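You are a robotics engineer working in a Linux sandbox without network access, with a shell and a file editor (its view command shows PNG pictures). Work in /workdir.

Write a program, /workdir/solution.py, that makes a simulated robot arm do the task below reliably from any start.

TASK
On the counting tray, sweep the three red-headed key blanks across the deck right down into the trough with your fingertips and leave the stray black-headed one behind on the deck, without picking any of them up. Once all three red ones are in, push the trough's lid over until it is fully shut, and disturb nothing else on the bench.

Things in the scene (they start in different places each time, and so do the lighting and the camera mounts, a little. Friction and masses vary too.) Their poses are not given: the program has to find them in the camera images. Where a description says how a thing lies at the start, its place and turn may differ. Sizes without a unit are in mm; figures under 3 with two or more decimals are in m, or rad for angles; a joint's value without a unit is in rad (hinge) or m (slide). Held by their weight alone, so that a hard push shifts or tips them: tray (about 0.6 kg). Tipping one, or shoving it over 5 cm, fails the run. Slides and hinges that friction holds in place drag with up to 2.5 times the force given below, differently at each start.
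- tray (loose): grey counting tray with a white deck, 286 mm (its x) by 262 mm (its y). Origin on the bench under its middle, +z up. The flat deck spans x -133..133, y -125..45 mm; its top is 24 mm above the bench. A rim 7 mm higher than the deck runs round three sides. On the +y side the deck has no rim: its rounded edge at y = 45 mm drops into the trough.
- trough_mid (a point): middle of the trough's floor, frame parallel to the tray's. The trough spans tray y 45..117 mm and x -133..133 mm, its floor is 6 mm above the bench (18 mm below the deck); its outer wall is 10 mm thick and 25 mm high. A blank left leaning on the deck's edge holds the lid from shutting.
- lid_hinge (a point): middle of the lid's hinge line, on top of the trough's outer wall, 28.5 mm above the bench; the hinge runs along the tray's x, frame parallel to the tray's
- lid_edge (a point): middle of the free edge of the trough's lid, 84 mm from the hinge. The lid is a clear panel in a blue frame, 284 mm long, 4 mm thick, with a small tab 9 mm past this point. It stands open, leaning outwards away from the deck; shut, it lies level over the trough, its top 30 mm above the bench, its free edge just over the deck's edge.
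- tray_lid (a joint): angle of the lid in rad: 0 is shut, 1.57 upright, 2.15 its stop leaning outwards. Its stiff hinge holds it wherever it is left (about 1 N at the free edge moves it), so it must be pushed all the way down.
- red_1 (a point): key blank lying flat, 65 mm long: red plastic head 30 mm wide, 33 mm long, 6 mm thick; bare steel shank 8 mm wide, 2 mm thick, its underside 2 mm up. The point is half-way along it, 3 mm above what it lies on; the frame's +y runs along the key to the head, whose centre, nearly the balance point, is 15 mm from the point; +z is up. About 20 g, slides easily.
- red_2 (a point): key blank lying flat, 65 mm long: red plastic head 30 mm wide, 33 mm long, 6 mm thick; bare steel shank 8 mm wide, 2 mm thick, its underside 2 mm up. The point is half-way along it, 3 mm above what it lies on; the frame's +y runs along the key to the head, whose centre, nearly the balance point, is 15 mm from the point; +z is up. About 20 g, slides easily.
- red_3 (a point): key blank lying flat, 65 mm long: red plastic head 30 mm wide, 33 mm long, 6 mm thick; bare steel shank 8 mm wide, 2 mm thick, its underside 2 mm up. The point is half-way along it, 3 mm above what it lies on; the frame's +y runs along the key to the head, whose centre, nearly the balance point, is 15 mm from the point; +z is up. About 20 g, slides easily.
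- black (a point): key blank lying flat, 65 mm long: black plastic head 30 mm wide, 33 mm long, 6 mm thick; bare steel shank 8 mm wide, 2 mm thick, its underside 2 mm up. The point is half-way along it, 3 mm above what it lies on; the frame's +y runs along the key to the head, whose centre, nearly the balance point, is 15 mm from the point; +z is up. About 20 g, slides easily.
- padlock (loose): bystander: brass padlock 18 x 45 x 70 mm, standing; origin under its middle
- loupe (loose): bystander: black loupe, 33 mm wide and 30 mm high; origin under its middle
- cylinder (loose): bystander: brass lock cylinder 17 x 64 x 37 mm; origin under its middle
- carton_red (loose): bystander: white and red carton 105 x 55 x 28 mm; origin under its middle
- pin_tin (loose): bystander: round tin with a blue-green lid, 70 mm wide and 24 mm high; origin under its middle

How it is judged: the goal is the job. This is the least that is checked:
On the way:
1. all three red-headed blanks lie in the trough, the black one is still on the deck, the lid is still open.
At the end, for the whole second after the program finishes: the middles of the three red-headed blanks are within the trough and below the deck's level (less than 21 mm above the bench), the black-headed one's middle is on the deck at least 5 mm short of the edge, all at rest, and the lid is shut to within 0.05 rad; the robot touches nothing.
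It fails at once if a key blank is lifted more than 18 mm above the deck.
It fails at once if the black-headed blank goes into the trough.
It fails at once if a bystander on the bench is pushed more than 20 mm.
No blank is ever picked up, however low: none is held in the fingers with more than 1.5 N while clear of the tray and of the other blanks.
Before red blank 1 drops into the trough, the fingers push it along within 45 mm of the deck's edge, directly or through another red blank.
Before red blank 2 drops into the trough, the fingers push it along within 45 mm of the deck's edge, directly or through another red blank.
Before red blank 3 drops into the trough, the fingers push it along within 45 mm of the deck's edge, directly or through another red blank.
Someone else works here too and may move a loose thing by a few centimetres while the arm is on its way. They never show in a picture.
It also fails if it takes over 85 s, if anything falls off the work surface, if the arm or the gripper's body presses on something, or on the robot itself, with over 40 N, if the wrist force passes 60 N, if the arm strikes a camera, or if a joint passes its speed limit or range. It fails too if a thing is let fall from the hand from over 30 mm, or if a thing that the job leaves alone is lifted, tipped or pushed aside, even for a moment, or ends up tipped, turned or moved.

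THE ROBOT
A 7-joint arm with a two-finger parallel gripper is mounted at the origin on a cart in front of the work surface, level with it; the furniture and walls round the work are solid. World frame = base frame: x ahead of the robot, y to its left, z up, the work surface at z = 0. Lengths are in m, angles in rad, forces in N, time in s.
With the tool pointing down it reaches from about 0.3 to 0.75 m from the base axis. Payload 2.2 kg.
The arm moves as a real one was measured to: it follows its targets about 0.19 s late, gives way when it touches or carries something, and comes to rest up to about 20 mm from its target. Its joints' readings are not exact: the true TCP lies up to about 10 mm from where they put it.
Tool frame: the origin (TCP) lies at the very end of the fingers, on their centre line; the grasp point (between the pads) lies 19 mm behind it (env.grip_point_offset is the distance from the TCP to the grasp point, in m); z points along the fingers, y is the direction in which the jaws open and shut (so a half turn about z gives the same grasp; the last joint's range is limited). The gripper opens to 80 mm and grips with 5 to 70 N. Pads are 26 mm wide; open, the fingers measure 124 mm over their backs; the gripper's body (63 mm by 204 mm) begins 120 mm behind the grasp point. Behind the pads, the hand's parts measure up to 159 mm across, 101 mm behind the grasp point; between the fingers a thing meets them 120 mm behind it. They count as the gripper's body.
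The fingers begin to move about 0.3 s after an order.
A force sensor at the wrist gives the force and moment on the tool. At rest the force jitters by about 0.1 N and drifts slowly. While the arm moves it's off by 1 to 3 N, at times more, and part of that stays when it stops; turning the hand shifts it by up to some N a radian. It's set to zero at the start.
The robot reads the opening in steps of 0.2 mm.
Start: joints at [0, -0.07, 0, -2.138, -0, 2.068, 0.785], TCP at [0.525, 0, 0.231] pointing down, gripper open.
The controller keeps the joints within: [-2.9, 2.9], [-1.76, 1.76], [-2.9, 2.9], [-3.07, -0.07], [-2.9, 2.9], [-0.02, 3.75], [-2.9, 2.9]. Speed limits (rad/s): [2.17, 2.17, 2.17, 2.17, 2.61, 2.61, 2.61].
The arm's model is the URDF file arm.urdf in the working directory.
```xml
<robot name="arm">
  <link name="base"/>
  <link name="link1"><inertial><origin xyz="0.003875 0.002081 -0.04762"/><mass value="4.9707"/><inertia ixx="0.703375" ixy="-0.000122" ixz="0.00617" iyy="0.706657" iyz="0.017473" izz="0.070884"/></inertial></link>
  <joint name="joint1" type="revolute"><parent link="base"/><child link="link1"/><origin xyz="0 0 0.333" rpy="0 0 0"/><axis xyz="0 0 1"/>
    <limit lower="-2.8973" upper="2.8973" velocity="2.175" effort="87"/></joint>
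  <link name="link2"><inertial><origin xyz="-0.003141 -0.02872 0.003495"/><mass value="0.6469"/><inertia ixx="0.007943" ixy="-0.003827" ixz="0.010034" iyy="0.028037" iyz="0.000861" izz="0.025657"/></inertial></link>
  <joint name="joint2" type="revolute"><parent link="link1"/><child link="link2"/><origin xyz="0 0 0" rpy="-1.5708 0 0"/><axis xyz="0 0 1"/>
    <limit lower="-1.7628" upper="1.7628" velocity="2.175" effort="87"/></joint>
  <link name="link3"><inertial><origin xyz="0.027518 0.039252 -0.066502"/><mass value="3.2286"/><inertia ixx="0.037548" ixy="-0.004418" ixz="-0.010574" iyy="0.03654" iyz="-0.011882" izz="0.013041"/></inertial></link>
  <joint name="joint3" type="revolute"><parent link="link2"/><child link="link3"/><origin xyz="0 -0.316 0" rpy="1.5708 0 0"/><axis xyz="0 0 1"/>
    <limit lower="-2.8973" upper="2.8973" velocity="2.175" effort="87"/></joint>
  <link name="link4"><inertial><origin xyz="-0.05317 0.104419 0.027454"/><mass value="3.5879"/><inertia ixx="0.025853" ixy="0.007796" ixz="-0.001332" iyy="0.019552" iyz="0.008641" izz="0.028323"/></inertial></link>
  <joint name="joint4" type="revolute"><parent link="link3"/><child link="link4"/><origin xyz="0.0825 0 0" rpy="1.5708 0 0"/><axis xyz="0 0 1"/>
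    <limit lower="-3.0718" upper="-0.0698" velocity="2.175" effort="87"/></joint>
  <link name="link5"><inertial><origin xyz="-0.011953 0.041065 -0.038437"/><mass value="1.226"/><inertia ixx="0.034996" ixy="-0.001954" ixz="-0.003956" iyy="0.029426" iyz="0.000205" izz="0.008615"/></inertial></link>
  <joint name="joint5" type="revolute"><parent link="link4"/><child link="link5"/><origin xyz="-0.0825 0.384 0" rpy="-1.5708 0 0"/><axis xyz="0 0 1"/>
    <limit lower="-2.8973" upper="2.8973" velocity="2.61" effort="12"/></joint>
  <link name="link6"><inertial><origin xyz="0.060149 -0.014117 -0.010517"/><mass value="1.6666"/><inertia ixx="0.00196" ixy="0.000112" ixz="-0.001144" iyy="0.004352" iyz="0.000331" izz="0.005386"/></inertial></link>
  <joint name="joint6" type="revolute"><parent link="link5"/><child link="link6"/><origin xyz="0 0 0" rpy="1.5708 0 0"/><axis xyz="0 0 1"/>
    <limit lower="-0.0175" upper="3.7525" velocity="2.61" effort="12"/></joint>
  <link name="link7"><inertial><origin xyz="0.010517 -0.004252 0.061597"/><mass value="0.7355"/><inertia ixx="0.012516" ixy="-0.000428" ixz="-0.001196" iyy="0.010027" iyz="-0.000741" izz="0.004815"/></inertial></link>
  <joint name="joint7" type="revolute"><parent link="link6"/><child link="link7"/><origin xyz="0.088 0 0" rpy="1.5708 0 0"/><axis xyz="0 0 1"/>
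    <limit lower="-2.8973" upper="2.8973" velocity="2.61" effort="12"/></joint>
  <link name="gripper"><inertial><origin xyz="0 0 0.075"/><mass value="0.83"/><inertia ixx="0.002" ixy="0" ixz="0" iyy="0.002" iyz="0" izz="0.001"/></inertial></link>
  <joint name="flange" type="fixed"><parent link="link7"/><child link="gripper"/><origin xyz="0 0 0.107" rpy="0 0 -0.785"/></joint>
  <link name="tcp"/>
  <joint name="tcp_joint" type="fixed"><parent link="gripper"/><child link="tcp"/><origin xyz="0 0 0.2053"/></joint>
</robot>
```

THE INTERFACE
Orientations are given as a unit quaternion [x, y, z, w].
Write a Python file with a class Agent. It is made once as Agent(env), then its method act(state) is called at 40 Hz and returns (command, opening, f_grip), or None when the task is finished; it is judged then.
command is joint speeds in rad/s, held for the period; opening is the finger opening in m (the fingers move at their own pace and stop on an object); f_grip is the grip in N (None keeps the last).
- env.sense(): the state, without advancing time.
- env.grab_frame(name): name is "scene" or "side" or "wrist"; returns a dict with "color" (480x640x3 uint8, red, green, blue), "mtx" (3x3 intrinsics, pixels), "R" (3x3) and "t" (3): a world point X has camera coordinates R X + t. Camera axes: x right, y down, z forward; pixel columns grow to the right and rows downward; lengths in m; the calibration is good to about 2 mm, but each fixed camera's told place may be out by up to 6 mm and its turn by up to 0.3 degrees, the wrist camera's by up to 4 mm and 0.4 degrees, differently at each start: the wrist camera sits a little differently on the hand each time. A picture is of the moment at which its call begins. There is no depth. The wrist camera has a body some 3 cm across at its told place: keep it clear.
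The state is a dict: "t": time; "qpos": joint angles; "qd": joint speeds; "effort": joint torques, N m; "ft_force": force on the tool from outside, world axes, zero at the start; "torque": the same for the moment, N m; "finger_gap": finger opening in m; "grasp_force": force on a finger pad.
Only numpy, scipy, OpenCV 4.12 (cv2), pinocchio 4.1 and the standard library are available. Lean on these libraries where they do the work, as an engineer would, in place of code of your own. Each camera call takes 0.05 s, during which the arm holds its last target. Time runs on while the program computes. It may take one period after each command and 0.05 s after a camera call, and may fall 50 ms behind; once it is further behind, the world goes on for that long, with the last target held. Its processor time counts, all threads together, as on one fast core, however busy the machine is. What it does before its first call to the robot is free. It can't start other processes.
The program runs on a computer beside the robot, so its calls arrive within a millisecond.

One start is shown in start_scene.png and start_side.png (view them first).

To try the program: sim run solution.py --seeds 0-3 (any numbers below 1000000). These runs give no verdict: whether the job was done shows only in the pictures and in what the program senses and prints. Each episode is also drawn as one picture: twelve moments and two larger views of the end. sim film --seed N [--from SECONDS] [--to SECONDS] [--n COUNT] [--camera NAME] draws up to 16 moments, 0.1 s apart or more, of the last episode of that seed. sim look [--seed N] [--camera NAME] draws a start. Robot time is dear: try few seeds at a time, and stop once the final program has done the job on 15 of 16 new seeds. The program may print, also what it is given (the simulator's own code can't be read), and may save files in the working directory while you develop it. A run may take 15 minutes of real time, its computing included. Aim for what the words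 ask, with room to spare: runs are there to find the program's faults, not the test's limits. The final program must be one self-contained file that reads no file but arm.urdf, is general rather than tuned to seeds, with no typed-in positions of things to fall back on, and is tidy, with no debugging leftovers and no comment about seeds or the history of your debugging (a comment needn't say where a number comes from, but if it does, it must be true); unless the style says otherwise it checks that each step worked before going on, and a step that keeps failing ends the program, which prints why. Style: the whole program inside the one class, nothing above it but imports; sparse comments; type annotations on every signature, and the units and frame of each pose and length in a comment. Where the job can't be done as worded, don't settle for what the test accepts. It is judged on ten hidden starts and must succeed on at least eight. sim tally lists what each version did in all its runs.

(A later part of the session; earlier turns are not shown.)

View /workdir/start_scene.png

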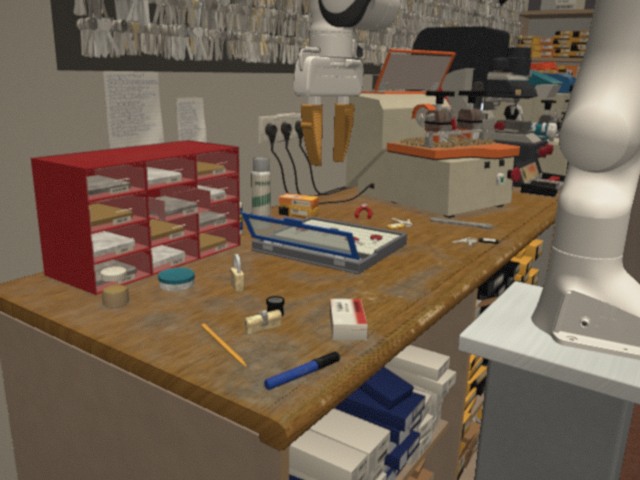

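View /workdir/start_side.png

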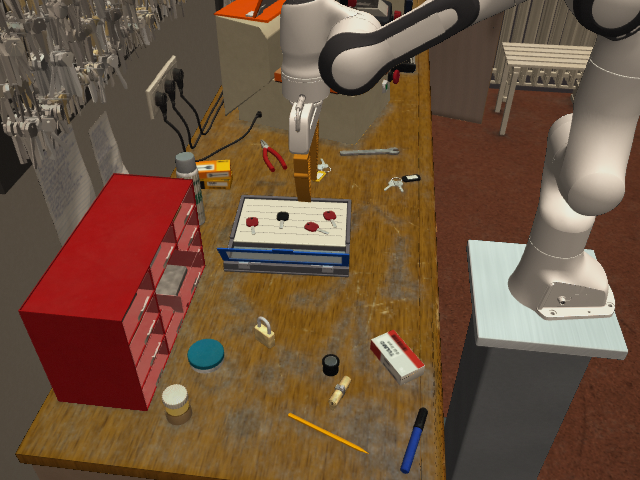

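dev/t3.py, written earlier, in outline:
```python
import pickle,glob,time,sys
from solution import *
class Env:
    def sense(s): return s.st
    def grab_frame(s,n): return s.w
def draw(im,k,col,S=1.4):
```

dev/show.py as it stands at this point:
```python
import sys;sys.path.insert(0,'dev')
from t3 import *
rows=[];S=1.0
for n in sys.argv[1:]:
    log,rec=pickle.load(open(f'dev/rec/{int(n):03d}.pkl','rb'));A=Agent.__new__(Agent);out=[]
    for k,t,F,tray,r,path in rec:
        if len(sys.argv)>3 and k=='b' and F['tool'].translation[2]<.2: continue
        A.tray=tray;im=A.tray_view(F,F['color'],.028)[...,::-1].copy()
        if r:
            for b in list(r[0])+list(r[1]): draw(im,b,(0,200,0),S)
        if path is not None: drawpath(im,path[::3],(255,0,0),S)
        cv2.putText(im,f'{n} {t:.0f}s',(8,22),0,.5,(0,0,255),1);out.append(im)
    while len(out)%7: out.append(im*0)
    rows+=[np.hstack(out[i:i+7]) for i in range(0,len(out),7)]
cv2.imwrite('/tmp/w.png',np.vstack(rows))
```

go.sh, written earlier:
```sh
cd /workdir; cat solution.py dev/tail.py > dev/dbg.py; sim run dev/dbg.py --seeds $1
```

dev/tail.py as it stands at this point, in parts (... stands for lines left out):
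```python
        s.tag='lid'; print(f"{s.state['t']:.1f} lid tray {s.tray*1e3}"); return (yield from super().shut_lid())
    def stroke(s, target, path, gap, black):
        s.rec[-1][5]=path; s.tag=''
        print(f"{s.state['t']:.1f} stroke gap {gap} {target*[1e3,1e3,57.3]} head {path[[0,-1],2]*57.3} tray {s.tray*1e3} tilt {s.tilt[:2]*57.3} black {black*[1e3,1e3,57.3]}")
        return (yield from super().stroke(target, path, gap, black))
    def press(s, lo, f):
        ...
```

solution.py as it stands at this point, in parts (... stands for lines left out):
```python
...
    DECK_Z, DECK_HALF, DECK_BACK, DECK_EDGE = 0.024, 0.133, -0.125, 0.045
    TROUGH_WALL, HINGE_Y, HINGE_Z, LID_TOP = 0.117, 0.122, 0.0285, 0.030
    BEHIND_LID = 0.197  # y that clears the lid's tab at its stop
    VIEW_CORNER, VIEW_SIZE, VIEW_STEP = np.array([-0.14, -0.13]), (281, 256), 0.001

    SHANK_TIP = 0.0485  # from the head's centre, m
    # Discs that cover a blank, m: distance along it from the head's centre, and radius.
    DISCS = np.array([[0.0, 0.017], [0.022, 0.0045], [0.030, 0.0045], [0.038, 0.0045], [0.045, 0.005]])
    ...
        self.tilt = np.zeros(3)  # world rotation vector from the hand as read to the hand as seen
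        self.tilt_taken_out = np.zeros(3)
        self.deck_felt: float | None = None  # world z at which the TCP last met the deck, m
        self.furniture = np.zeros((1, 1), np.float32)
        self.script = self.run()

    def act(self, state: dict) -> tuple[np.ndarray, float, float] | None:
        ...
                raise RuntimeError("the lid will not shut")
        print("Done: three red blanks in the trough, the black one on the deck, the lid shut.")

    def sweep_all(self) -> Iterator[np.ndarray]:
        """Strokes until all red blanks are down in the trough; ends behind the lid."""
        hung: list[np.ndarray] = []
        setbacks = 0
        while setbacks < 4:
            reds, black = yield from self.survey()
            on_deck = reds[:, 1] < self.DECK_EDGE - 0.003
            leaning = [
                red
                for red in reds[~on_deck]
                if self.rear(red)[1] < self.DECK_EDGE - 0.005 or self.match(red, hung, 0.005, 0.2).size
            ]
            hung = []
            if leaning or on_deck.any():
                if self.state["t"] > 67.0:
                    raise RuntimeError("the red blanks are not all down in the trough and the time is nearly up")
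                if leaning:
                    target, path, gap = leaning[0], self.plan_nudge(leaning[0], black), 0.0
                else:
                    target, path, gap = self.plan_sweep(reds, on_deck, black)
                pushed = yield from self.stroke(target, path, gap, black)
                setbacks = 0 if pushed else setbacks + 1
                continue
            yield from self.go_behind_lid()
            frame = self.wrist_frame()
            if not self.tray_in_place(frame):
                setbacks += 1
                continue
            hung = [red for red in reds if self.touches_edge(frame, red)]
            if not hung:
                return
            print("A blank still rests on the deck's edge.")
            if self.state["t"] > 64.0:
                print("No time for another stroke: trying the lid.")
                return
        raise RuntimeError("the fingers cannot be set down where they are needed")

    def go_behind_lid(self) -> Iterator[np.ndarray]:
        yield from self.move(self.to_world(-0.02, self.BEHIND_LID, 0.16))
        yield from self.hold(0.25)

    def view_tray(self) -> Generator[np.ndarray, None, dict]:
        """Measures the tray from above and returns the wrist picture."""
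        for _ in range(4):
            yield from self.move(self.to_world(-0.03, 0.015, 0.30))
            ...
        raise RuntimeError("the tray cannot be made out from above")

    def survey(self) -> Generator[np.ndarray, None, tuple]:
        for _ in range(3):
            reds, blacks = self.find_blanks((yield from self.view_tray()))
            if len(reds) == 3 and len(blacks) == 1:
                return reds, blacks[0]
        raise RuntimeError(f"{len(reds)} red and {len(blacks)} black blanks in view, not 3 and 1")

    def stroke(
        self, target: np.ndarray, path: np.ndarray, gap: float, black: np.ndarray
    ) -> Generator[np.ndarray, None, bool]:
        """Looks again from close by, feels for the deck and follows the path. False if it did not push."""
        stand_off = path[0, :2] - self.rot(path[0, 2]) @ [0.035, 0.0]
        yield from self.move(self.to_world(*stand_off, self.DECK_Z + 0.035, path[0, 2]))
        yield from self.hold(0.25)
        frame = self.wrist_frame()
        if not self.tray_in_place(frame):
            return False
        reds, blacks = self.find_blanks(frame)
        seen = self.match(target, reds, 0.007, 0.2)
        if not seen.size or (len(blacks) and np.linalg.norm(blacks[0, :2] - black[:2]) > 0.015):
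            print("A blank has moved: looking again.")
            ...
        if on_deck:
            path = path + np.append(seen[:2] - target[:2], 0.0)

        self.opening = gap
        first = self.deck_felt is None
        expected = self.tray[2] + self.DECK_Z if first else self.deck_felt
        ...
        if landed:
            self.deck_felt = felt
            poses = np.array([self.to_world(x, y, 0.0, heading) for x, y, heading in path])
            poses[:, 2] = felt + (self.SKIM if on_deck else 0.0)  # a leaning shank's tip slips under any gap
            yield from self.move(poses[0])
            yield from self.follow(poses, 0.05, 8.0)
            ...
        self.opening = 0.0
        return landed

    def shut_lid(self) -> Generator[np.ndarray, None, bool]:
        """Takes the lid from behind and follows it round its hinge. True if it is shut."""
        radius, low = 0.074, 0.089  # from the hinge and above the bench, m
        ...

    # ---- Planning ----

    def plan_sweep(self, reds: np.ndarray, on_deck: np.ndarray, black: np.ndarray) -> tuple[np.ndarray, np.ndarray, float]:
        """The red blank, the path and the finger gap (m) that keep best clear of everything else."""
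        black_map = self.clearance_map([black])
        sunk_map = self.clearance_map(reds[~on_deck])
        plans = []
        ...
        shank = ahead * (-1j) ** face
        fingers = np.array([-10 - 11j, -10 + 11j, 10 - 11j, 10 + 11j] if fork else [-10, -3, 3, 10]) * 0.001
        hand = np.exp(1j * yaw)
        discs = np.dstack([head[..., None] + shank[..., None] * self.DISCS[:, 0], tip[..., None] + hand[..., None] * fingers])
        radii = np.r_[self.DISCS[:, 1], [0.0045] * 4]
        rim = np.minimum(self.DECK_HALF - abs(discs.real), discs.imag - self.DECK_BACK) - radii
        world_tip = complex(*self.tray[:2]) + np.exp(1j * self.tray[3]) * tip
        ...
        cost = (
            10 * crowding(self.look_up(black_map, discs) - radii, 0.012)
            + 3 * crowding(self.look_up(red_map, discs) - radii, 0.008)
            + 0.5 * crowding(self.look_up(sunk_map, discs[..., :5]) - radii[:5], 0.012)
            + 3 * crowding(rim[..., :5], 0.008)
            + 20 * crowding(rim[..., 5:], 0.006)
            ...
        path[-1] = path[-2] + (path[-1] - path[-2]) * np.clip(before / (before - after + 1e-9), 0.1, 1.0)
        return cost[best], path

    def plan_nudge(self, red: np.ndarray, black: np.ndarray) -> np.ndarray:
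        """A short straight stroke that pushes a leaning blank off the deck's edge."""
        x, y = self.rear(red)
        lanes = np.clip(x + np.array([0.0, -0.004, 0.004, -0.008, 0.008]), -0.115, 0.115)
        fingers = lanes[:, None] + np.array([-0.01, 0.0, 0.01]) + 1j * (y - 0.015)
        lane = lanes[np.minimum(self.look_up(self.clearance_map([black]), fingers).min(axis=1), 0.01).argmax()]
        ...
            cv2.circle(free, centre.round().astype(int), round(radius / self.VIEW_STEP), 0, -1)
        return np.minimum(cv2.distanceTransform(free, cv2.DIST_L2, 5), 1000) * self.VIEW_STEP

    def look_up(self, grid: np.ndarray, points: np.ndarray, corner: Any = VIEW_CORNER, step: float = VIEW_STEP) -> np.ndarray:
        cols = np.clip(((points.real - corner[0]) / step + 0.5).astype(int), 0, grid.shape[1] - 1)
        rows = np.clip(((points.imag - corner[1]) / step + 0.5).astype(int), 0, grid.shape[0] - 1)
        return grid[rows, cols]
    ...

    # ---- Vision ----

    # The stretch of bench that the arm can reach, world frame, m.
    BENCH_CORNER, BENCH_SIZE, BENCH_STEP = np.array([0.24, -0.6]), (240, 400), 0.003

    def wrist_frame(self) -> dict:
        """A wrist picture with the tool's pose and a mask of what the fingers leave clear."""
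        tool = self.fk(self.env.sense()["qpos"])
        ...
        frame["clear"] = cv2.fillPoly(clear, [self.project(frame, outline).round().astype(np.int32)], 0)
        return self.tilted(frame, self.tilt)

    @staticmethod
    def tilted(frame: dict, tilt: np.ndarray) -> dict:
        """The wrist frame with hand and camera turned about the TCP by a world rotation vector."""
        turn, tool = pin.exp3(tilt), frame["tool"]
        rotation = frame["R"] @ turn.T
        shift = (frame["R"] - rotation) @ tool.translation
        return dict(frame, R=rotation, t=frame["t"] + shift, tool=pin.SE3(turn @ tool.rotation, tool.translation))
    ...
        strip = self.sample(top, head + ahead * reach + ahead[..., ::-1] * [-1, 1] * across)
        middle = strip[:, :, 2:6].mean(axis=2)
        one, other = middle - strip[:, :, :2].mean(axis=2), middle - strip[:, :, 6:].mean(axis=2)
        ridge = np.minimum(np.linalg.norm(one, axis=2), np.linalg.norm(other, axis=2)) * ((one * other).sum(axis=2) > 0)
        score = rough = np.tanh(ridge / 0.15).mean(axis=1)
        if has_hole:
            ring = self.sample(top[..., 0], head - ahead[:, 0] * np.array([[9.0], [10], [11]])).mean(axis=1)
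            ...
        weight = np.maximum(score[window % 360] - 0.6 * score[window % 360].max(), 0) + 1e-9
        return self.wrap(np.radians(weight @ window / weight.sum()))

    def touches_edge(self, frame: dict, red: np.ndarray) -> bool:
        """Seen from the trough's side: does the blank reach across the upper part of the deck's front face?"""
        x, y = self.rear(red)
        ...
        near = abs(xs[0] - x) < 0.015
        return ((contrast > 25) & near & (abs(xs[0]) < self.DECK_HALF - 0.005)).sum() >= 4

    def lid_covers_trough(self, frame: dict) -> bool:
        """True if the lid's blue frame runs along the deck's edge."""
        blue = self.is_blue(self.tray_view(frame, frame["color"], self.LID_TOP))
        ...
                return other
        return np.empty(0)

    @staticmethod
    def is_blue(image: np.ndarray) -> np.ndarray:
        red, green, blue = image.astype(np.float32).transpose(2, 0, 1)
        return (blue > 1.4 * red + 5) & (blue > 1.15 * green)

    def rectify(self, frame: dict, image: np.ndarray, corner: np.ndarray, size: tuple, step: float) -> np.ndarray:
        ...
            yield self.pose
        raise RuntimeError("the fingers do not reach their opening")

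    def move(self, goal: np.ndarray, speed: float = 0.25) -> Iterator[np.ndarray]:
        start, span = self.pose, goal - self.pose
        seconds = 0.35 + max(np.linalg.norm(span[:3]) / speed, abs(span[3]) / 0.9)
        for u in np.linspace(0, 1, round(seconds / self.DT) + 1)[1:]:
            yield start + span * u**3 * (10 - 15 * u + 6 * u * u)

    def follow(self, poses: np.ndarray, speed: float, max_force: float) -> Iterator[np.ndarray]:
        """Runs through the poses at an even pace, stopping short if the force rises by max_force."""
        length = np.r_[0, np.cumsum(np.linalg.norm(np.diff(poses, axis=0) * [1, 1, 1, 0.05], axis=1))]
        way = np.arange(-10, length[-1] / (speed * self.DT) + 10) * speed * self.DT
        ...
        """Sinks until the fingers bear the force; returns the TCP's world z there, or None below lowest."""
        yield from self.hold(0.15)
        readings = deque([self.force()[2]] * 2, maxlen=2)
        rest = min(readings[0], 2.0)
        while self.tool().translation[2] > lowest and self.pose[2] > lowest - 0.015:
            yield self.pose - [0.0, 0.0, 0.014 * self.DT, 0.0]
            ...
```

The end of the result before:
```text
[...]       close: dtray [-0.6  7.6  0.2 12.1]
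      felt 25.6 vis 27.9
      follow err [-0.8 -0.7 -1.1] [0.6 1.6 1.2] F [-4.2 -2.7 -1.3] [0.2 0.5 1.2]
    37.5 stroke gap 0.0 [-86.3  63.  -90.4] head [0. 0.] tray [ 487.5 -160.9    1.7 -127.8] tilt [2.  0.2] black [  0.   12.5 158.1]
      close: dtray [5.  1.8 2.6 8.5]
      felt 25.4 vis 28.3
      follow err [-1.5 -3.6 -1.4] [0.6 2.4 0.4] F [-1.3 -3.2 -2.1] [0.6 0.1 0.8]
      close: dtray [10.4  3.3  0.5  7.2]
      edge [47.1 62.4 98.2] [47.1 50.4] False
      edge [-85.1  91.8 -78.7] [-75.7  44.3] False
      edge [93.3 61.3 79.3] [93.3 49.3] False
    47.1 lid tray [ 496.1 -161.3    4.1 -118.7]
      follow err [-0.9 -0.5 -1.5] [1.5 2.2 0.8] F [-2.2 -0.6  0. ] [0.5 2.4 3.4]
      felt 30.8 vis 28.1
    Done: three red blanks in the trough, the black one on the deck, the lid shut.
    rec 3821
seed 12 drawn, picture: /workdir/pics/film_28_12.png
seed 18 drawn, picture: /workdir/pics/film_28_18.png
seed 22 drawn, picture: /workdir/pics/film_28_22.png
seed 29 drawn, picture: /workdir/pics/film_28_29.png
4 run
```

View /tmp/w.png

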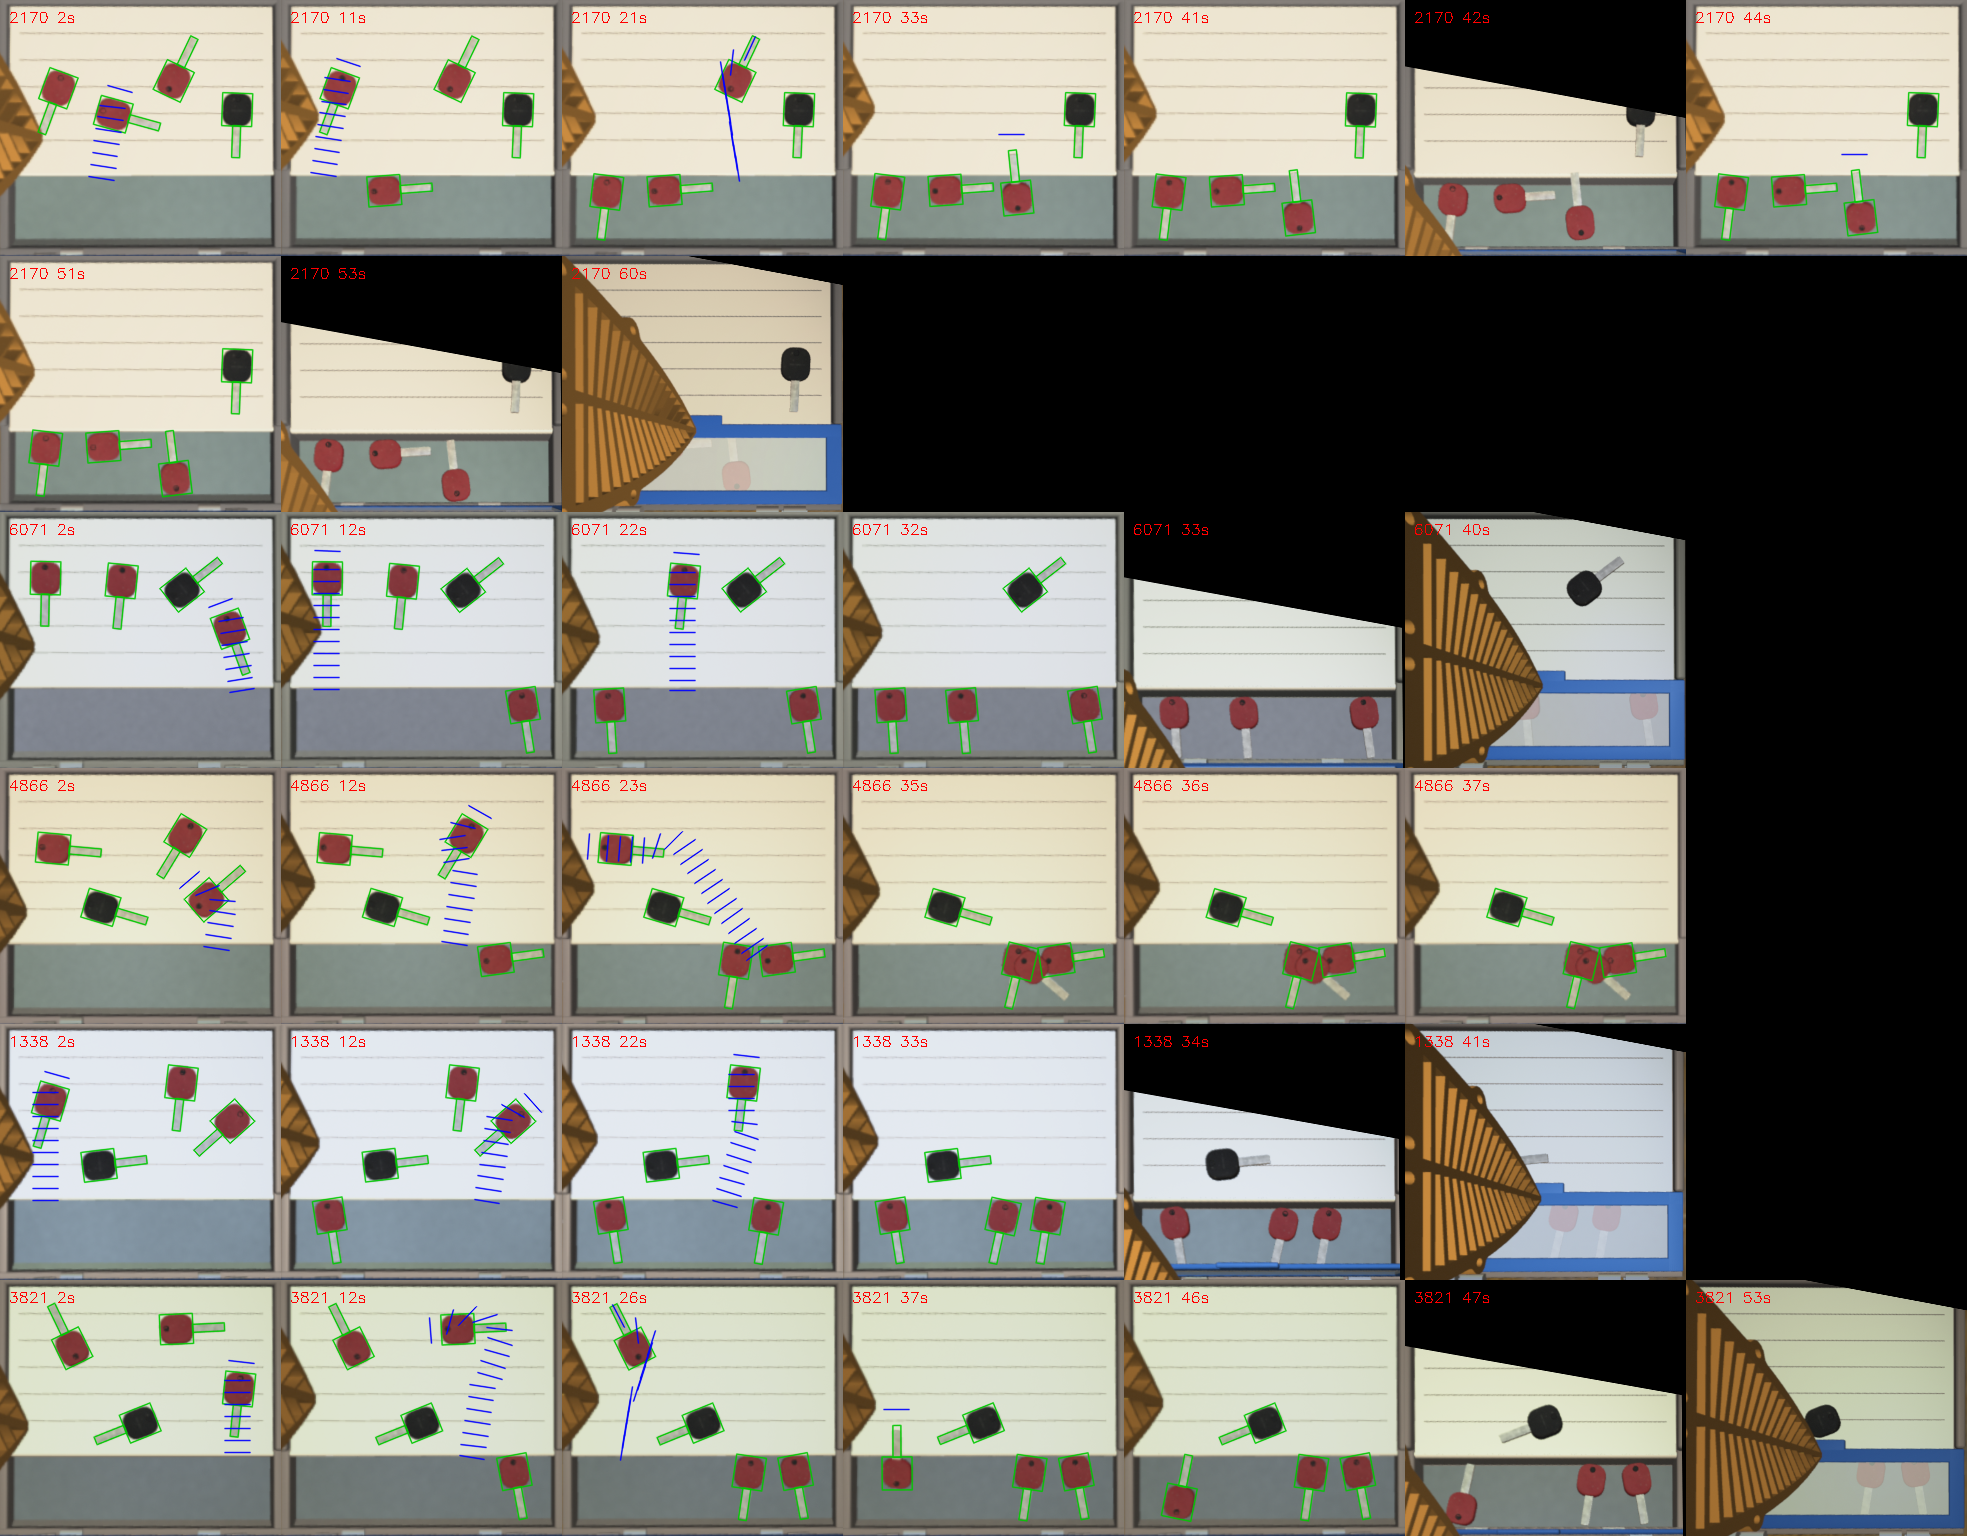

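```bash
cd /workdir; python3 - <<'E'
s=open('solution.py').read()
def rep(a,b):
    global s
    assert s.count(a)==1,a
    s=s.replace(a,b)
i=s.index('    def sweep_all');j=s.index('    def go_behind_lid')
s=s[:i]+'''    def sweep_all(self) -> Iterator[np.ndarray]:
        """Strokes until all red blanks are down in the trough; ends behind the lid."""
        nudged: list[np.ndarray] = []
        hung: float | None = None  # tray x, m, at which something was seen on the deck's edge
        setbacks = hang_ups = 0
        while setbacks < 4:
            reds, black = yield from self.survey()
            on_deck = reds[:, 1] < self.DECK_EDGE - 0.003
            leaning = [
                red
                for red in reds[~on_deck]
                if self.rear(red)[1] < self.DECK_EDGE - 0.005 and not self.match(red, nudged, 0.002, 0.1).size
            ]
            if leaning:
                target, path, gap = None, self.plan_nudge(*self.rear(leaning[0]), black), 0.0
            elif on_deck.any():
                target, path, gap = self.plan_sweep(reds, on_deck, black)
            elif hung is not None:
                target, path, gap = None, self.plan_nudge(hung, self.DECK_EDGE - 0.008, black), 0.0
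            else:
                yield from self.go_behind_lid()
                frame = self.wrist_frame()
                if not self.tray_in_place(frame):
                    setbacks += 1
                    continue
                hung = self.find_hung(frame)
                if hung is None:
                    return
                hang_ups += 1
                if hang_ups > 2 or self.state["t"] > 62.0:
                    print("A blank still seems to reach the deck's edge: the lid's height will tell.")
                    return
                continue
            if self.state["t"] > 67.0:
                raise RuntimeError("the red blanks are not all down in the trough and the time is nearly up")
            if (yield from self.stroke(target, path, gap, black)):
                nudged += leaning[:1]
                hung, setbacks = None, 0
            else:
                setbacks += 1
        raise RuntimeError("the fingers cannot be set down where they are needed")

'''+s[j:]
rep('''        for _ in range(3):
            reds, blacks = self.find_blanks((yield from self.view_tray()))
            if len(reds) == 3 and len(blacks) == 1:
''','''        """The red blanks and the black one. Heads piled up in the trough may count as one."""
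        for _ in range(3):
            reds, blacks = self.find_blanks((yield from self.view_tray()))
            if len(blacks) == 1 and (len(reds) == 3 or (reds[:, 1] > self.DECK_EDGE).any()):
''')
rep('self, target: np.ndarray, path: np.ndarray, gap','self, target: np.ndarray | None, path: np.ndarray, gap')
rep('''        """Looks again from close by, feels for the deck and follows the path. False if it did not push."""
''','''        """Looks again from close by, feels for the deck and follows the path. False if it did not push.

        target is the blank to sweep, or None for a nudge at the deck's edge; gap is the finger opening, m.
        """
''')
i=s.index('        seen = self.match(target');j=s.index('        self.opening = gap')
s=s[:i]+'''        moved = len(blacks) > 0 and np.linalg.norm(blacks[0, :2] - black[:2]) > 0.015
        if target is not None:
            seen = self.match(target, reds, 0.007, 0.2)
            moved = moved or not seen.size
        if moved:
            print("A blank has moved: looking again.")
            return False
        if target is not None:
            path = path + np.append(seen[:2] - target[:2], 0.0)

'''+s[j:]
rep('(self.SKIM if on_deck else 0.0)','(0.0 if target is None else self.SKIM)')
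rep('''    def plan_nudge(self, red: np.ndarray, black: np.ndarray) -> np.ndarray:
        """A short straight stroke that pushes a leaning blank off the deck's edge."""
        x, y = self.rear(red)
''','''    def plan_nudge(self, x: float, y: float, black: np.ndarray) -> np.ndarray:
        """A short straight path that pushes what reaches back to tray (x, y), m, off the deck's edge."""
''')
i=s.index('    def touches_edge');j=s.index('    def lid_covers_trough')
s=s[:i]+'''    def find_hung(self, frame: dict) -> float | None:
        """Seen from the trough's side: tray x, m, at which a blank crosses the top of the deck's front face."""
        top = self.tray_view(frame, frame["color"], self.DECK_Z).astype(np.float32)
        clear = self.tray_view(frame, frame["clear"], self.DECK_Z) > 0
        ys, xs = self.view_grid()
        rows = abs(ys[:, 0] - self.DECK_EDGE - 0.003) < 0.0015
        contrast = abs(top[rows] - ndimage.median_filter(top[rows], (1, 81, 1))).max(axis=2).min(axis=0)
        crossed = (contrast > 25) & clear[rows].all(axis=0) & (abs(xs[0]) < self.DECK_HALF - 0.008)
        crossed = np.flatnonzero(ndimage.binary_erosion(crossed, np.ones(4)))
        return xs[0, crossed[len(crossed) // 2]] if crossed.size else None

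'''+s[j:]
rep('rest = min(readings[0], 2.0)','rest = readings[0]')
rep('+ 0.5 * crowding(self.look_up(sunk_map','+ 0.8 * crowding(self.look_up(sunk_map')
b='''    # The stretch of bench that the arm can reach, world frame, m.
    BENCH_CORNER, BENCH_SIZE, BENCH_STEP = np.array([0.24, -0.6]), (240, 400), 0.003

'''
rep(b,'')
rep('''    VIEW_CORNER, VIEW_SIZE, VIEW_STEP = np.array([-0.14, -0.13]), (281, 256), 0.001

''','''
    # Top views as first pixel (m), size (pixels) and pixel pitch (m): the tray in its own frame,
    # and the bench in and just beyond the arm's reach in the world frame.
    VIEW_CORNER, VIEW_SIZE, VIEW_STEP = np.array([-0.14, -0.13]), (281, 256), 0.001
    BENCH_CORNER, BENCH_SIZE, BENCH_STEP = np.array([0.24, -0.6]), (240, 400), 0.003

''')
rep('''    def look_up(self, grid: np.ndarray, points: np.ndarray, corner: Any = VIEW_CORNER, step: float = VIEW_STEP) -> np.ndarray:
''','''    @staticmethod
    def look_up(
        grid: np.ndarray, points: np.ndarray, corner: np.ndarray = VIEW_CORNER, step: float = VIEW_STEP
    ) -> np.ndarray:
''')
rep('''    def plan_sweep(self, reds: np.ndarray, on_deck: np.ndarray, black: np.ndarray) -> tuple[np.ndarray, np.ndarray, float]:''','''    def plan_sweep(
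        self, reds: np.ndarray, on_deck: np.ndarray, black: np.ndarray
    ) -> tuple[np.ndarray, np.ndarray, float]:''')
rep('''        discs = np.dstack([head[..., None] + shank[..., None] * self.DISCS[:, 0], tip[..., None] + hand[..., None] * fingers])
''','''        blank = head[..., None] + shank[..., None] * self.DISCS[:, 0]
        discs = np.dstack([blank, tip[..., None] + hand[..., None] * fingers])
''')
rep('self.look_up(sunk_map, discs[..., :5])','self.look_up(sunk_map, blank)')
rep('''        ridge = np.minimum(np.linalg.norm(one, axis=2), np.linalg.norm(other, axis=2)) * ((one * other).sum(axis=2) > 0)
''','''        ridge = np.linalg.norm([one, other], axis=3).min(axis=0) * ((one * other).sum(axis=2) > 0)
''')
rep('''        self.furniture = np.zeros((1, 1), np.float32)
''','''        self.furniture = np.zeros((1, 1), np.float32)  # distance to it over the bench's top view, m
''')
rep('''    def move(self, goal: np.ndarray, speed: float = 0.25) -> Iterator[np.ndarray]:
''','''    def move(self, goal: np.ndarray, speed: float = 0.25) -> Iterator[np.ndarray]:
        """A smooth straight move to the goal pose at about the mean speed, m/s."""
''')
rep('Runs through the poses at an even pace,','Runs through the poses at an even speed (m/s),')
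open('solution.py','w').write(s)
s=open('dev/tail.py').read()
i=s.index('    def touches_edge');j=s.index('    def shut_lid')
s=s[:i]+"    def find_hung(s, f):\n        r=super().find_hung(f); print('  hung', r); return r\n"+s[j:]
rep('{target*[1e3,1e3,57.3]}','{None if target is None else target*[1e3,1e3,57.3]}')
open('dev/tail.py','w').write(s)
E
python3 - <<'E'
import sys;sys.path.insert(0,'dev')
from t3 import *
E=Env();E.st={'qpos':np.zeros(7)};A=Agent(E)
for f in sorted(glob.glob('dev/rec/????.pkl')):
  log,rec=pickle.load(open(f,'rb'))
  for k,t,F,tray,r,path in rec:
    if k=='t' and F['tool'].translation[2]>.1: A.tray=tray;print(f,round(t),A.find_hung(F))
E
awk 'length>120' solution.py; bash dev/go.sh 18,4,8 | grep -v close | tee /tmp/o; python3 dev/show.py $(grep -oP 'rec \K\d+' /tmp/o); sed -n 1,235p solution.py
```

View /tmp/w.png

```text
dev/rec/1338.pkl 34 None
dev/rec/2170.pkl 42 0.03
dev/rec/2170.pkl 53 None
dev/rec/3821.pkl 47 None
dev/rec/5834.pkl 52 None
dev/rec/6071.pkl 33 None
dev/rec/7996.pkl 50 None
dev/rec/9717.pkl 53 -0.12000000000000001
seed 18: ran (45.03 s, 1.23 s of it while the program computed)
  peaks (forces smoothed over 0.04 s; joint_speed as a share of its limit): {'wrist_N': 9.64, 'joint_speed': 0.52}
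  printed:
    1.5 stroke gap 0.0 [ 66.1   1.4 -40.8] head [-40.8   8.6] tray [ 595.6 -149.9    2.1 -249. ] tilt [ 1.9 -0.1] black [-39.6   8.9  16.7]
      felt 27.1 vis 28.5
      follow err [-1.5 -0.5 -1.3] [0.7 1.4 1. ] F [-2.1 -2.6 -1.9] [0.7 1.5 0.4]
    11.7 stroke gap 0.0 [ 45.1 -62.8 121.1] head [31.1  8.6] tray [ 593.6 -151.9    3.8 -247.9] tilt [1.4 0.2] black [-38.9   9.   16.5]
      felt 26.9 vis 28.2
      follow err [-0.8 -0.8 -1.3] [0.7 1.1 1. ] F [-1.  -1.3 -3. ] [2.4 2.5 0.6]
    22.6 stroke gap 0.0 [-86.7 -49.5   4.9] head [-85.1 -34.4] tray [ 591.8 -152.2    4.1 -246.4] tilt [1.4 0.5] black [-38.6   9.1  16.4]
      felt 25.9 vis 26.8
      follow err [-1.7 -0.4 -1.1] [0.7 1.  0.8] F [-3.3 -0.7 -2.5] [1.3 1.9 1.1]
      hung None
    37.1 lid tray [ 599.8 -149.7    4.6 -241. ]
      follow err [-0.7 -0.7 -2.1] [1.6 3.8 2.5] F [-1.2  0.   0. ] [1.3 2.9 3.9]
      felt 31.4 vis 28.6
    Done: three red blanks in the trough, the black one on the deck, the lid shut.
    rec 4866
seed 4: ran (41.11 s, 0.88 s of it while the program computed)
  peaks (forces smoothed over 0.04 s; joint_speed as a share of its limit): {'wrist_N': 9.05, 'joint_speed': 0.42}
  printed:
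    1.5 stroke gap 0.0 [-33.7 -19.6  72.6] head [-17.4  -8.6] tray [ 547.   -43.9   -2.7 -241.1] tilt [2.3 0.2] black [  95.2   12.6 -167.2]
      felt 25.8 vis 22.9
      follow err [-1.3 -0.9 -1.1] [0.4 1.5 0.6] F [-0.8 -1.5 -1.2] [1.1 0.6 0.5]
    11.1 stroke gap 0.0 [-93.1 -62.3  87.4] head [-2.6  0. ] tray [ 546.5  -48.8    0.5 -241.1] tilt [1.3 0.2] black [  95.3   12.8 -167.3]
      felt 25.5 vis 22.6
      follow err [-0.5 -0.1 -1.1] [0.3 1.1 0.6] F [-1.1 -1.8 -1.4] [1.  0.6 0.8]
    21.2 stroke gap 0.0 [ 19.2 -76.   83.3] head [-6.7 -8.6] tray [ 546.7  -46.3   -1.2 -241.2] tilt [1.8 0.2] black [  95.2   12.8 -167.4]
      felt 26.2 vis 23.1
      follow err [-1.  -0.9 -1.2] [0.4 1.6 1.3] F [-1.1 -1.9 -1.7] [1.4 1.2 0.5]
      hung None
    33.4 lid tray [ 554.   -46.7    1.8 -234.8]
      follow err [-0.6 -0.7 -1.7] [1.6 2.3 1.4] F [-1.9 -0.8  0. ] [0.7 2.1 3.1]
      felt 31.3 vis 25.8
    Done: three red blanks in the trough, the black one on the deck, the lid shut.
    rec 5511
seed 8: ran (41.51 s, 0.98 s of it while the program computed)
  peaks (forces smoothed over 0.04 s; joint_speed as a share of its limit): {'wrist_N': 9.81, 'joint_speed': 0.38}
  printed:
    1.5 stroke gap 0.0 [ 92.4 -19.1  85.8] head [-4.2  0. ] tray [ 529.3 -103.5    2.4  177.5] tilt [1.6 0.4] black [ -17.8   14.1 -168.1]
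      felt 26.9 vis 27.0
      follow err [-0.5 -0.5 -1.3] [0.3 1.7 0.2] F [-0.1 -1.  -2.1] [1.8 1.2 0.2]
    11.3 stroke gap 0.0 [-90.9 -54.7 111. ] head [21.  0.] tray [ 529.1 -103.8    2.8  177.4] tilt [1.5 0.4] black [ -17.7   14.1 -168.1]
      felt 25.9 vis 26.2
      follow err [-1.2 -0.3 -1.1] [0.4 1.  0.1] F [-3.5 -1.4 -1.6] [0.9 1.5 0.6]
    21.6 stroke gap 0.0 [ 17.8 -59.3 -37.3] head [-37.3   8.6] tray [ 528.9 -102.2    2.2  177.6] tilt [1.8 0.5] black [ -17.8   14.  -168.1]
      felt 26.4 vis 26.2
      follow err [-1.  -1.  -1.2] [0.7 1.5 1.1] F [-0.6 -4.2 -1.8] [4.8 0.4 0.8]
      hung None
    33.7 lid tray [535.3 -98.8   3.  186. ]
      follow err [-1.5 -0.5 -1.8] [1.4 1.4 1.3] F [-2.5 -0.5 -0. ] [0.  1.4 2.5]
      felt 31.1 vis 27.0
    Done: three red blanks in the trough, the black one on the deck, the lid shut.
    rec 1990
seed 4 drawn, picture: /workdir/pics/film_31_4.png
seed 8 drawn, picture: /workdir/pics/film_31_8.png
seed 18 drawn, picture: /workdir/pics/film_31_18.png
3 run
from collections import deque
from itertools import product
from typing import Any, Generator, Iterator

import cv2
import numpy as np
import pinocchio as pin
from scipy import ndimage, optimize


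class Agent:
    """Sweeps the red blanks into the trough with the fingertips, then pushes the lid over.

    Lengths are in m, angles in rad, forces in N and times in s.
    pose:  TCP [x, y, z, yaw] in the world frame, fingers pointing down.
    tray:  the tray's origin [x, y, z, yaw] in the world frame.
    blank: [x, y] of the head's centre and the direction from head to shank, in the tray frame.
    path:  rows of TCP [x, y, yaw] in the tray frame; at yaw 0 the fingers' back faces the trough.
    The steps of the job are generators that yield one pose per control period.
    """

    DT = 0.025

    # Tray frame, m.
    DECK_Z, DECK_HALF, DECK_BACK, DECK_EDGE = 0.024, 0.133, -0.125, 0.045
    TROUGH_WALL, HINGE_Y, HINGE_Z, LID_TOP = 0.117, 0.122, 0.0285, 0.030
    BEHIND_LID = 0.197  # y that clears the lid's tab at its stop

    # Top views as first pixel (m), size (pixels) and pixel pitch (m): the tray in its own frame,
    # and the bench in and just beyond the arm's reach in the world frame.
    VIEW_CORNER, VIEW_SIZE, VIEW_STEP = np.array([-0.14, -0.13]), (281, 256), 0.001
    BENCH_CORNER, BENCH_SIZE, BENCH_STEP = np.array([0.24, -0.6]), (240, 400), 0.003

    SHANK_TIP = 0.0485  # from the head's centre, m
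    # Discs that cover a blank, m: distance along it from the head's centre, and radius.
    DISCS = np.array([[0.0, 0.017], [0.022, 0.0045], [0.030, 0.0045], [0.038, 0.0045], [0.045, 0.005]])

    # The head is pushed on one of four faces, numbered in quarter turns from shank first. Shut fingers push
    # with their back; when the shank trails they part into a fork, straddle it and push the head's shoulders.
    FORK_FACE, FORK_GAP = 2, 0.018  # m
    BEHIND_HEAD = (0.020, 0.0185, 0.0285, 0.0185)  # from the head's centre to the pushing TCP, by face, m
    RUN_UP, SKIM = 0.007, 0.0015  # gap to the blank on landing and to the deck during a stroke, m

    # The arm's joint and flange stiffness and damping and its joint friction (SI), from a test move.
    KQ, DQ = np.array([40.0, 30, 50, 25, 35, 25, 10]), np.array([4.0, 6, 5, 5, 3, 2, 1])
    KX, DX = np.array([400.0, 400, 400, 15, 15, 15]), np.array([37.0, 37, 37, 2, 2, 2])
    FRICTION = np.array([0.72, 0.87, 0.74, 0.61, 0.79, 0.65, 0.3])

    def __init__(self, env: Any) -> None:
        self.env = env
        self.model = pin.buildModelFromUrdf("arm.urdf")
        self.data = self.model.createData()
        self.tcp_id = self.model.getFrameId("tcp")
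        self.flange_id = self.model.getFrameId("gripper")
        self.state = env.sense()
        self.q_sent = np.array(self.state["qpos"], float)
        self.q_plan = deque([self.q_sent] * 6, maxlen=6)  # newest first
        self.q_trim = np.zeros(7)
        self.pose = np.append(self.tool().translation, 0.0)
        self.opening = 0.0  # m
        self.tray = np.zeros(4)
        self.camera_shift: np.ndarray | None = None  # wrist camera frame, m
        self.tilt = np.zeros(3)  # world rotation vector from the hand as read to the hand as seen
        self.tilt_taken_out = np.zeros(3)
        self.deck_felt: float | None = None  # world z at which the TCP last met the deck, m
        self.furniture = np.zeros((1, 1), np.float32)  # distance to it over the bench's top view, m
        self.script = self.run()

    def act(self, state: dict) -> tuple[np.ndarray, float, float] | None:
        missed = round((state["t"] - self.state["t"]) / self.DT) - 1
        self.q_plan.extendleft([self.q_plan[0]] * max(missed, 0))
        self.state = state
        try:
            self.pose = next(self.script)
        except StopIteration:
            return None
        except RuntimeError as why:
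            print(f"Giving up: {why}")
            return None
        return self.servo(), self.opening, 20.0

    # ---- The job ----

    def run(self) -> Iterator[np.ndarray]:
        side = self.env.grab_frame("side")
        self.tray = self.find_tray(side)
        self.furniture = self.find_furniture(side)
        yield from self.sweep_all()
        if not (yield from self.shut_lid()):
            yield from self.view_tray()
            yield from self.go_behind_lid()
            if not (yield from self.shut_lid()):
                raise RuntimeError("the lid will not shut")
        print("Done: three red blanks in the trough, the black one on the deck, the lid shut.")

    def sweep_all(self) -> Iterator[np.ndarray]:
        """Strokes until all red blanks are down in the trough; ends behind the lid."""
        nudged: list[np.ndarray] = []
        hung: float | None = None  # tray x, m, at which something was seen on the deck's edge
        setbacks = hang_ups = 0
        while setbacks < 4:
            reds, black = yield from self.survey()
            on_deck = reds[:, 1] < self.DECK_EDGE - 0.003
            leaning = [
                red
                for red in reds[~on_deck]
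                if self.rear(red)[1] < self.DECK_EDGE - 0.005 and not self.match(red, nudged, 0.002, 0.1).size
            ]
            if leaning:
                target, path, gap = None, self.plan_nudge(*self.rear(leaning[0]), black), 0.0
            elif on_deck.any():
                target, path, gap = self.plan_sweep(reds, on_deck, black)
            elif hung is not None:
                target, path, gap = None, self.plan_nudge(hung, self.DECK_EDGE - 0.008, black), 0.0
            else:
                yield from self.go_behind_lid()
                frame = self.wrist_frame()
                if not self.tray_in_place(frame):
                    setbacks += 1
                    continue
                hung = self.find_hung(frame)
                if hung is None:
                    return
                hang_ups += 1
                if hang_ups > 2 or self.state["t"] > 62.0:
                    print("A blank still seems to reach the deck's edge: the lid's height will tell.")
                    return
                continue
            if self.state["t"] > 67.0:
                raise RuntimeError("the red blanks are not all down in the trough and the time is nearly up")
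            if (yield from self.stroke(target, path, gap, black)):
                nudged += leaning[:1]
                hung, setbacks = None, 0
            else:
                setbacks += 1
        raise RuntimeError("the fingers cannot be set down where they are needed")

    def go_behind_lid(self) -> Iterator[np.ndarray]:
        yield from self.move(self.to_world(-0.02, self.BEHIND_LID, 0.16))
        yield from self.hold(0.25)

    def view_tray(self) -> Generator[np.ndarray, None, dict]:
        """Measures the tray from above and returns the wrist picture."""
        for _ in range(4):
            yield from self.move(self.to_world(-0.03, 0.015, 0.30))
            yield from self.await_fingers()
            yield from self.hold(0.25)
            frame = self.wrist_frame()
            aimed = self.tray
            self.tray = self.find_tray(frame)
            if self.camera_shift is None:
                self.camera_shift = self.find_camera_shift(frame)
                frame["t"] = frame["t"] + (0.0 if self.camera_shift is None else self.camera_shift)
            self.fit_deck(frame, True)
            if self.fit_deck(frame, True) > 0.7 and abs(self.tray - aimed)[:2].max() < 0.03:
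                return frame
        raise RuntimeError("the tray cannot be made out from above")

    def survey(self) -> Generator[np.ndarray, None, tuple]:
        """The red blanks and the black one. Heads piled up in the trough may count as one."""
        for _ in range(3):
            reds, blacks = self.find_blanks((yield from self.view_tray()))
            if len(blacks) == 1 and (len(reds) == 3 or (reds[:, 1] > self.DECK_EDGE).any()):
                return reds, blacks[0]
        raise RuntimeError(f"{len(reds)} red and {len(blacks)} black blanks in view, not 3 and 1")

    def stroke(
        self, target: np.ndarray | None, path: np.ndarray, gap: float, black: np.ndarray
    ) -> Generator[np.ndarray, None, bool]:
        """Looks again from close by, feels for the deck and follows the path. False if it did not push.

        target is the blank to sweep, or None for a nudge at the deck's edge; gap is the finger opening, m.
        """
        stand_off = path[0, :2] - self.rot(path[0, 2]) @ [0.035, 0.0]
        yield from self.move(self.to_world(*stand_off, self.DECK_Z + 0.035, path[0, 2]))
        yield from self.hold(0.25)
        frame = self.wrist_frame()
        if not self.tray_in_place(frame):
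            return False
        reds, blacks = self.find_blanks(frame)
        moved = len(blacks) > 0 and np.linalg.norm(blacks[0, :2] - black[:2]) > 0.015
        if target is not None:
            seen = self.match(target, reds, 0.007, 0.2)
            moved = moved or not seen.size
        if moved:
            print("A blank has moved: looking again.")
            return False
        if target is not None:
            path = path + np.append(seen[:2] - target[:2], 0.0)

        self.opening = gap
        first = self.deck_felt is None
        expected = self.tray[2] + self.DECK_Z if first else self.deck_felt
        above = self.to_world(*path[0, :2], 0.0, path[0, 2])
        above[2] = expected + (0.016 if first else 0.011)
        yield from self.move(above, 0.12)
        yield from self.await_fingers()
        felt = yield from self.press(expected - 0.015, 2.0)
        landed = felt is not None and felt < expected + (0.009 if first else 0.003)
        if landed:
            self.deck_felt = felt
            poses = np.array([self.to_world(x, y, 0.0, heading) for x, y, heading in path])
            poses[:, 2] = felt + (0.0 if target is None else self.SKIM)  # a leaning shank's tip slips under any gap
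            yield from self.move(poses[0])
            yield from self.follow(poses, 0.05, 8.0)
            yield from self.hold(0.15)
            last = poses[-1] - poses[-2]
            yield from self.move(self.pose - 0.006 * last * [1, 1, 0, 0] / np.linalg.norm(last[:2]))
        else:
            print("The fingers did not land on the deck: looking again.")
            self.deck_felt = None
        yield from self.move(self.pose + [0.0, 0.0, 0.03, 0.0])
        self.opening = 0.0
        return landed

    def shut_lid(self) -> Generator[np.ndarray, None, bool]:
        """Takes the lid from behind and follows it round its hinge. True if it is shut."""
        radius, low = 0.074, 0.089  # from the hinge and above the bench, m
        base = self.tray[2] if self.deck_felt is None else self.deck_felt - self.DECK_Z
        angles = np.linspace(np.pi - np.arcsin((low - self.HINGE_Z) / radius), 0.16, 40)
        arc = np.c_[self.HINGE_Y - radius * np.cos(angles), self.HINGE_Z + radius * np.sin(angles)]
        poses = np.array([self.to_world(0.0, y, z + base - self.tray[2]) for y, z in [(self.BEHIND_LID, low), *arc]])
        yield from self.move(poses[0])
        yield from self.follow(poses, 0.06, 15.0)
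        felt = yield from self.press(base + self.DECK_Z, 7.0)
        yield from self.move(self.pose + [0.0, 0.0, 0.06, 0.0])
        yield from self.hold(0.2)
        if felt is None or not -0.004 < felt - base - self.LID_TOP < 0.0015:
            print("The lid was not felt at its shut height.")
            return False
        return self.lid_covers_trough(self.wrist_frame())

    # ---- Planning ----

    def plan_sweep(
```

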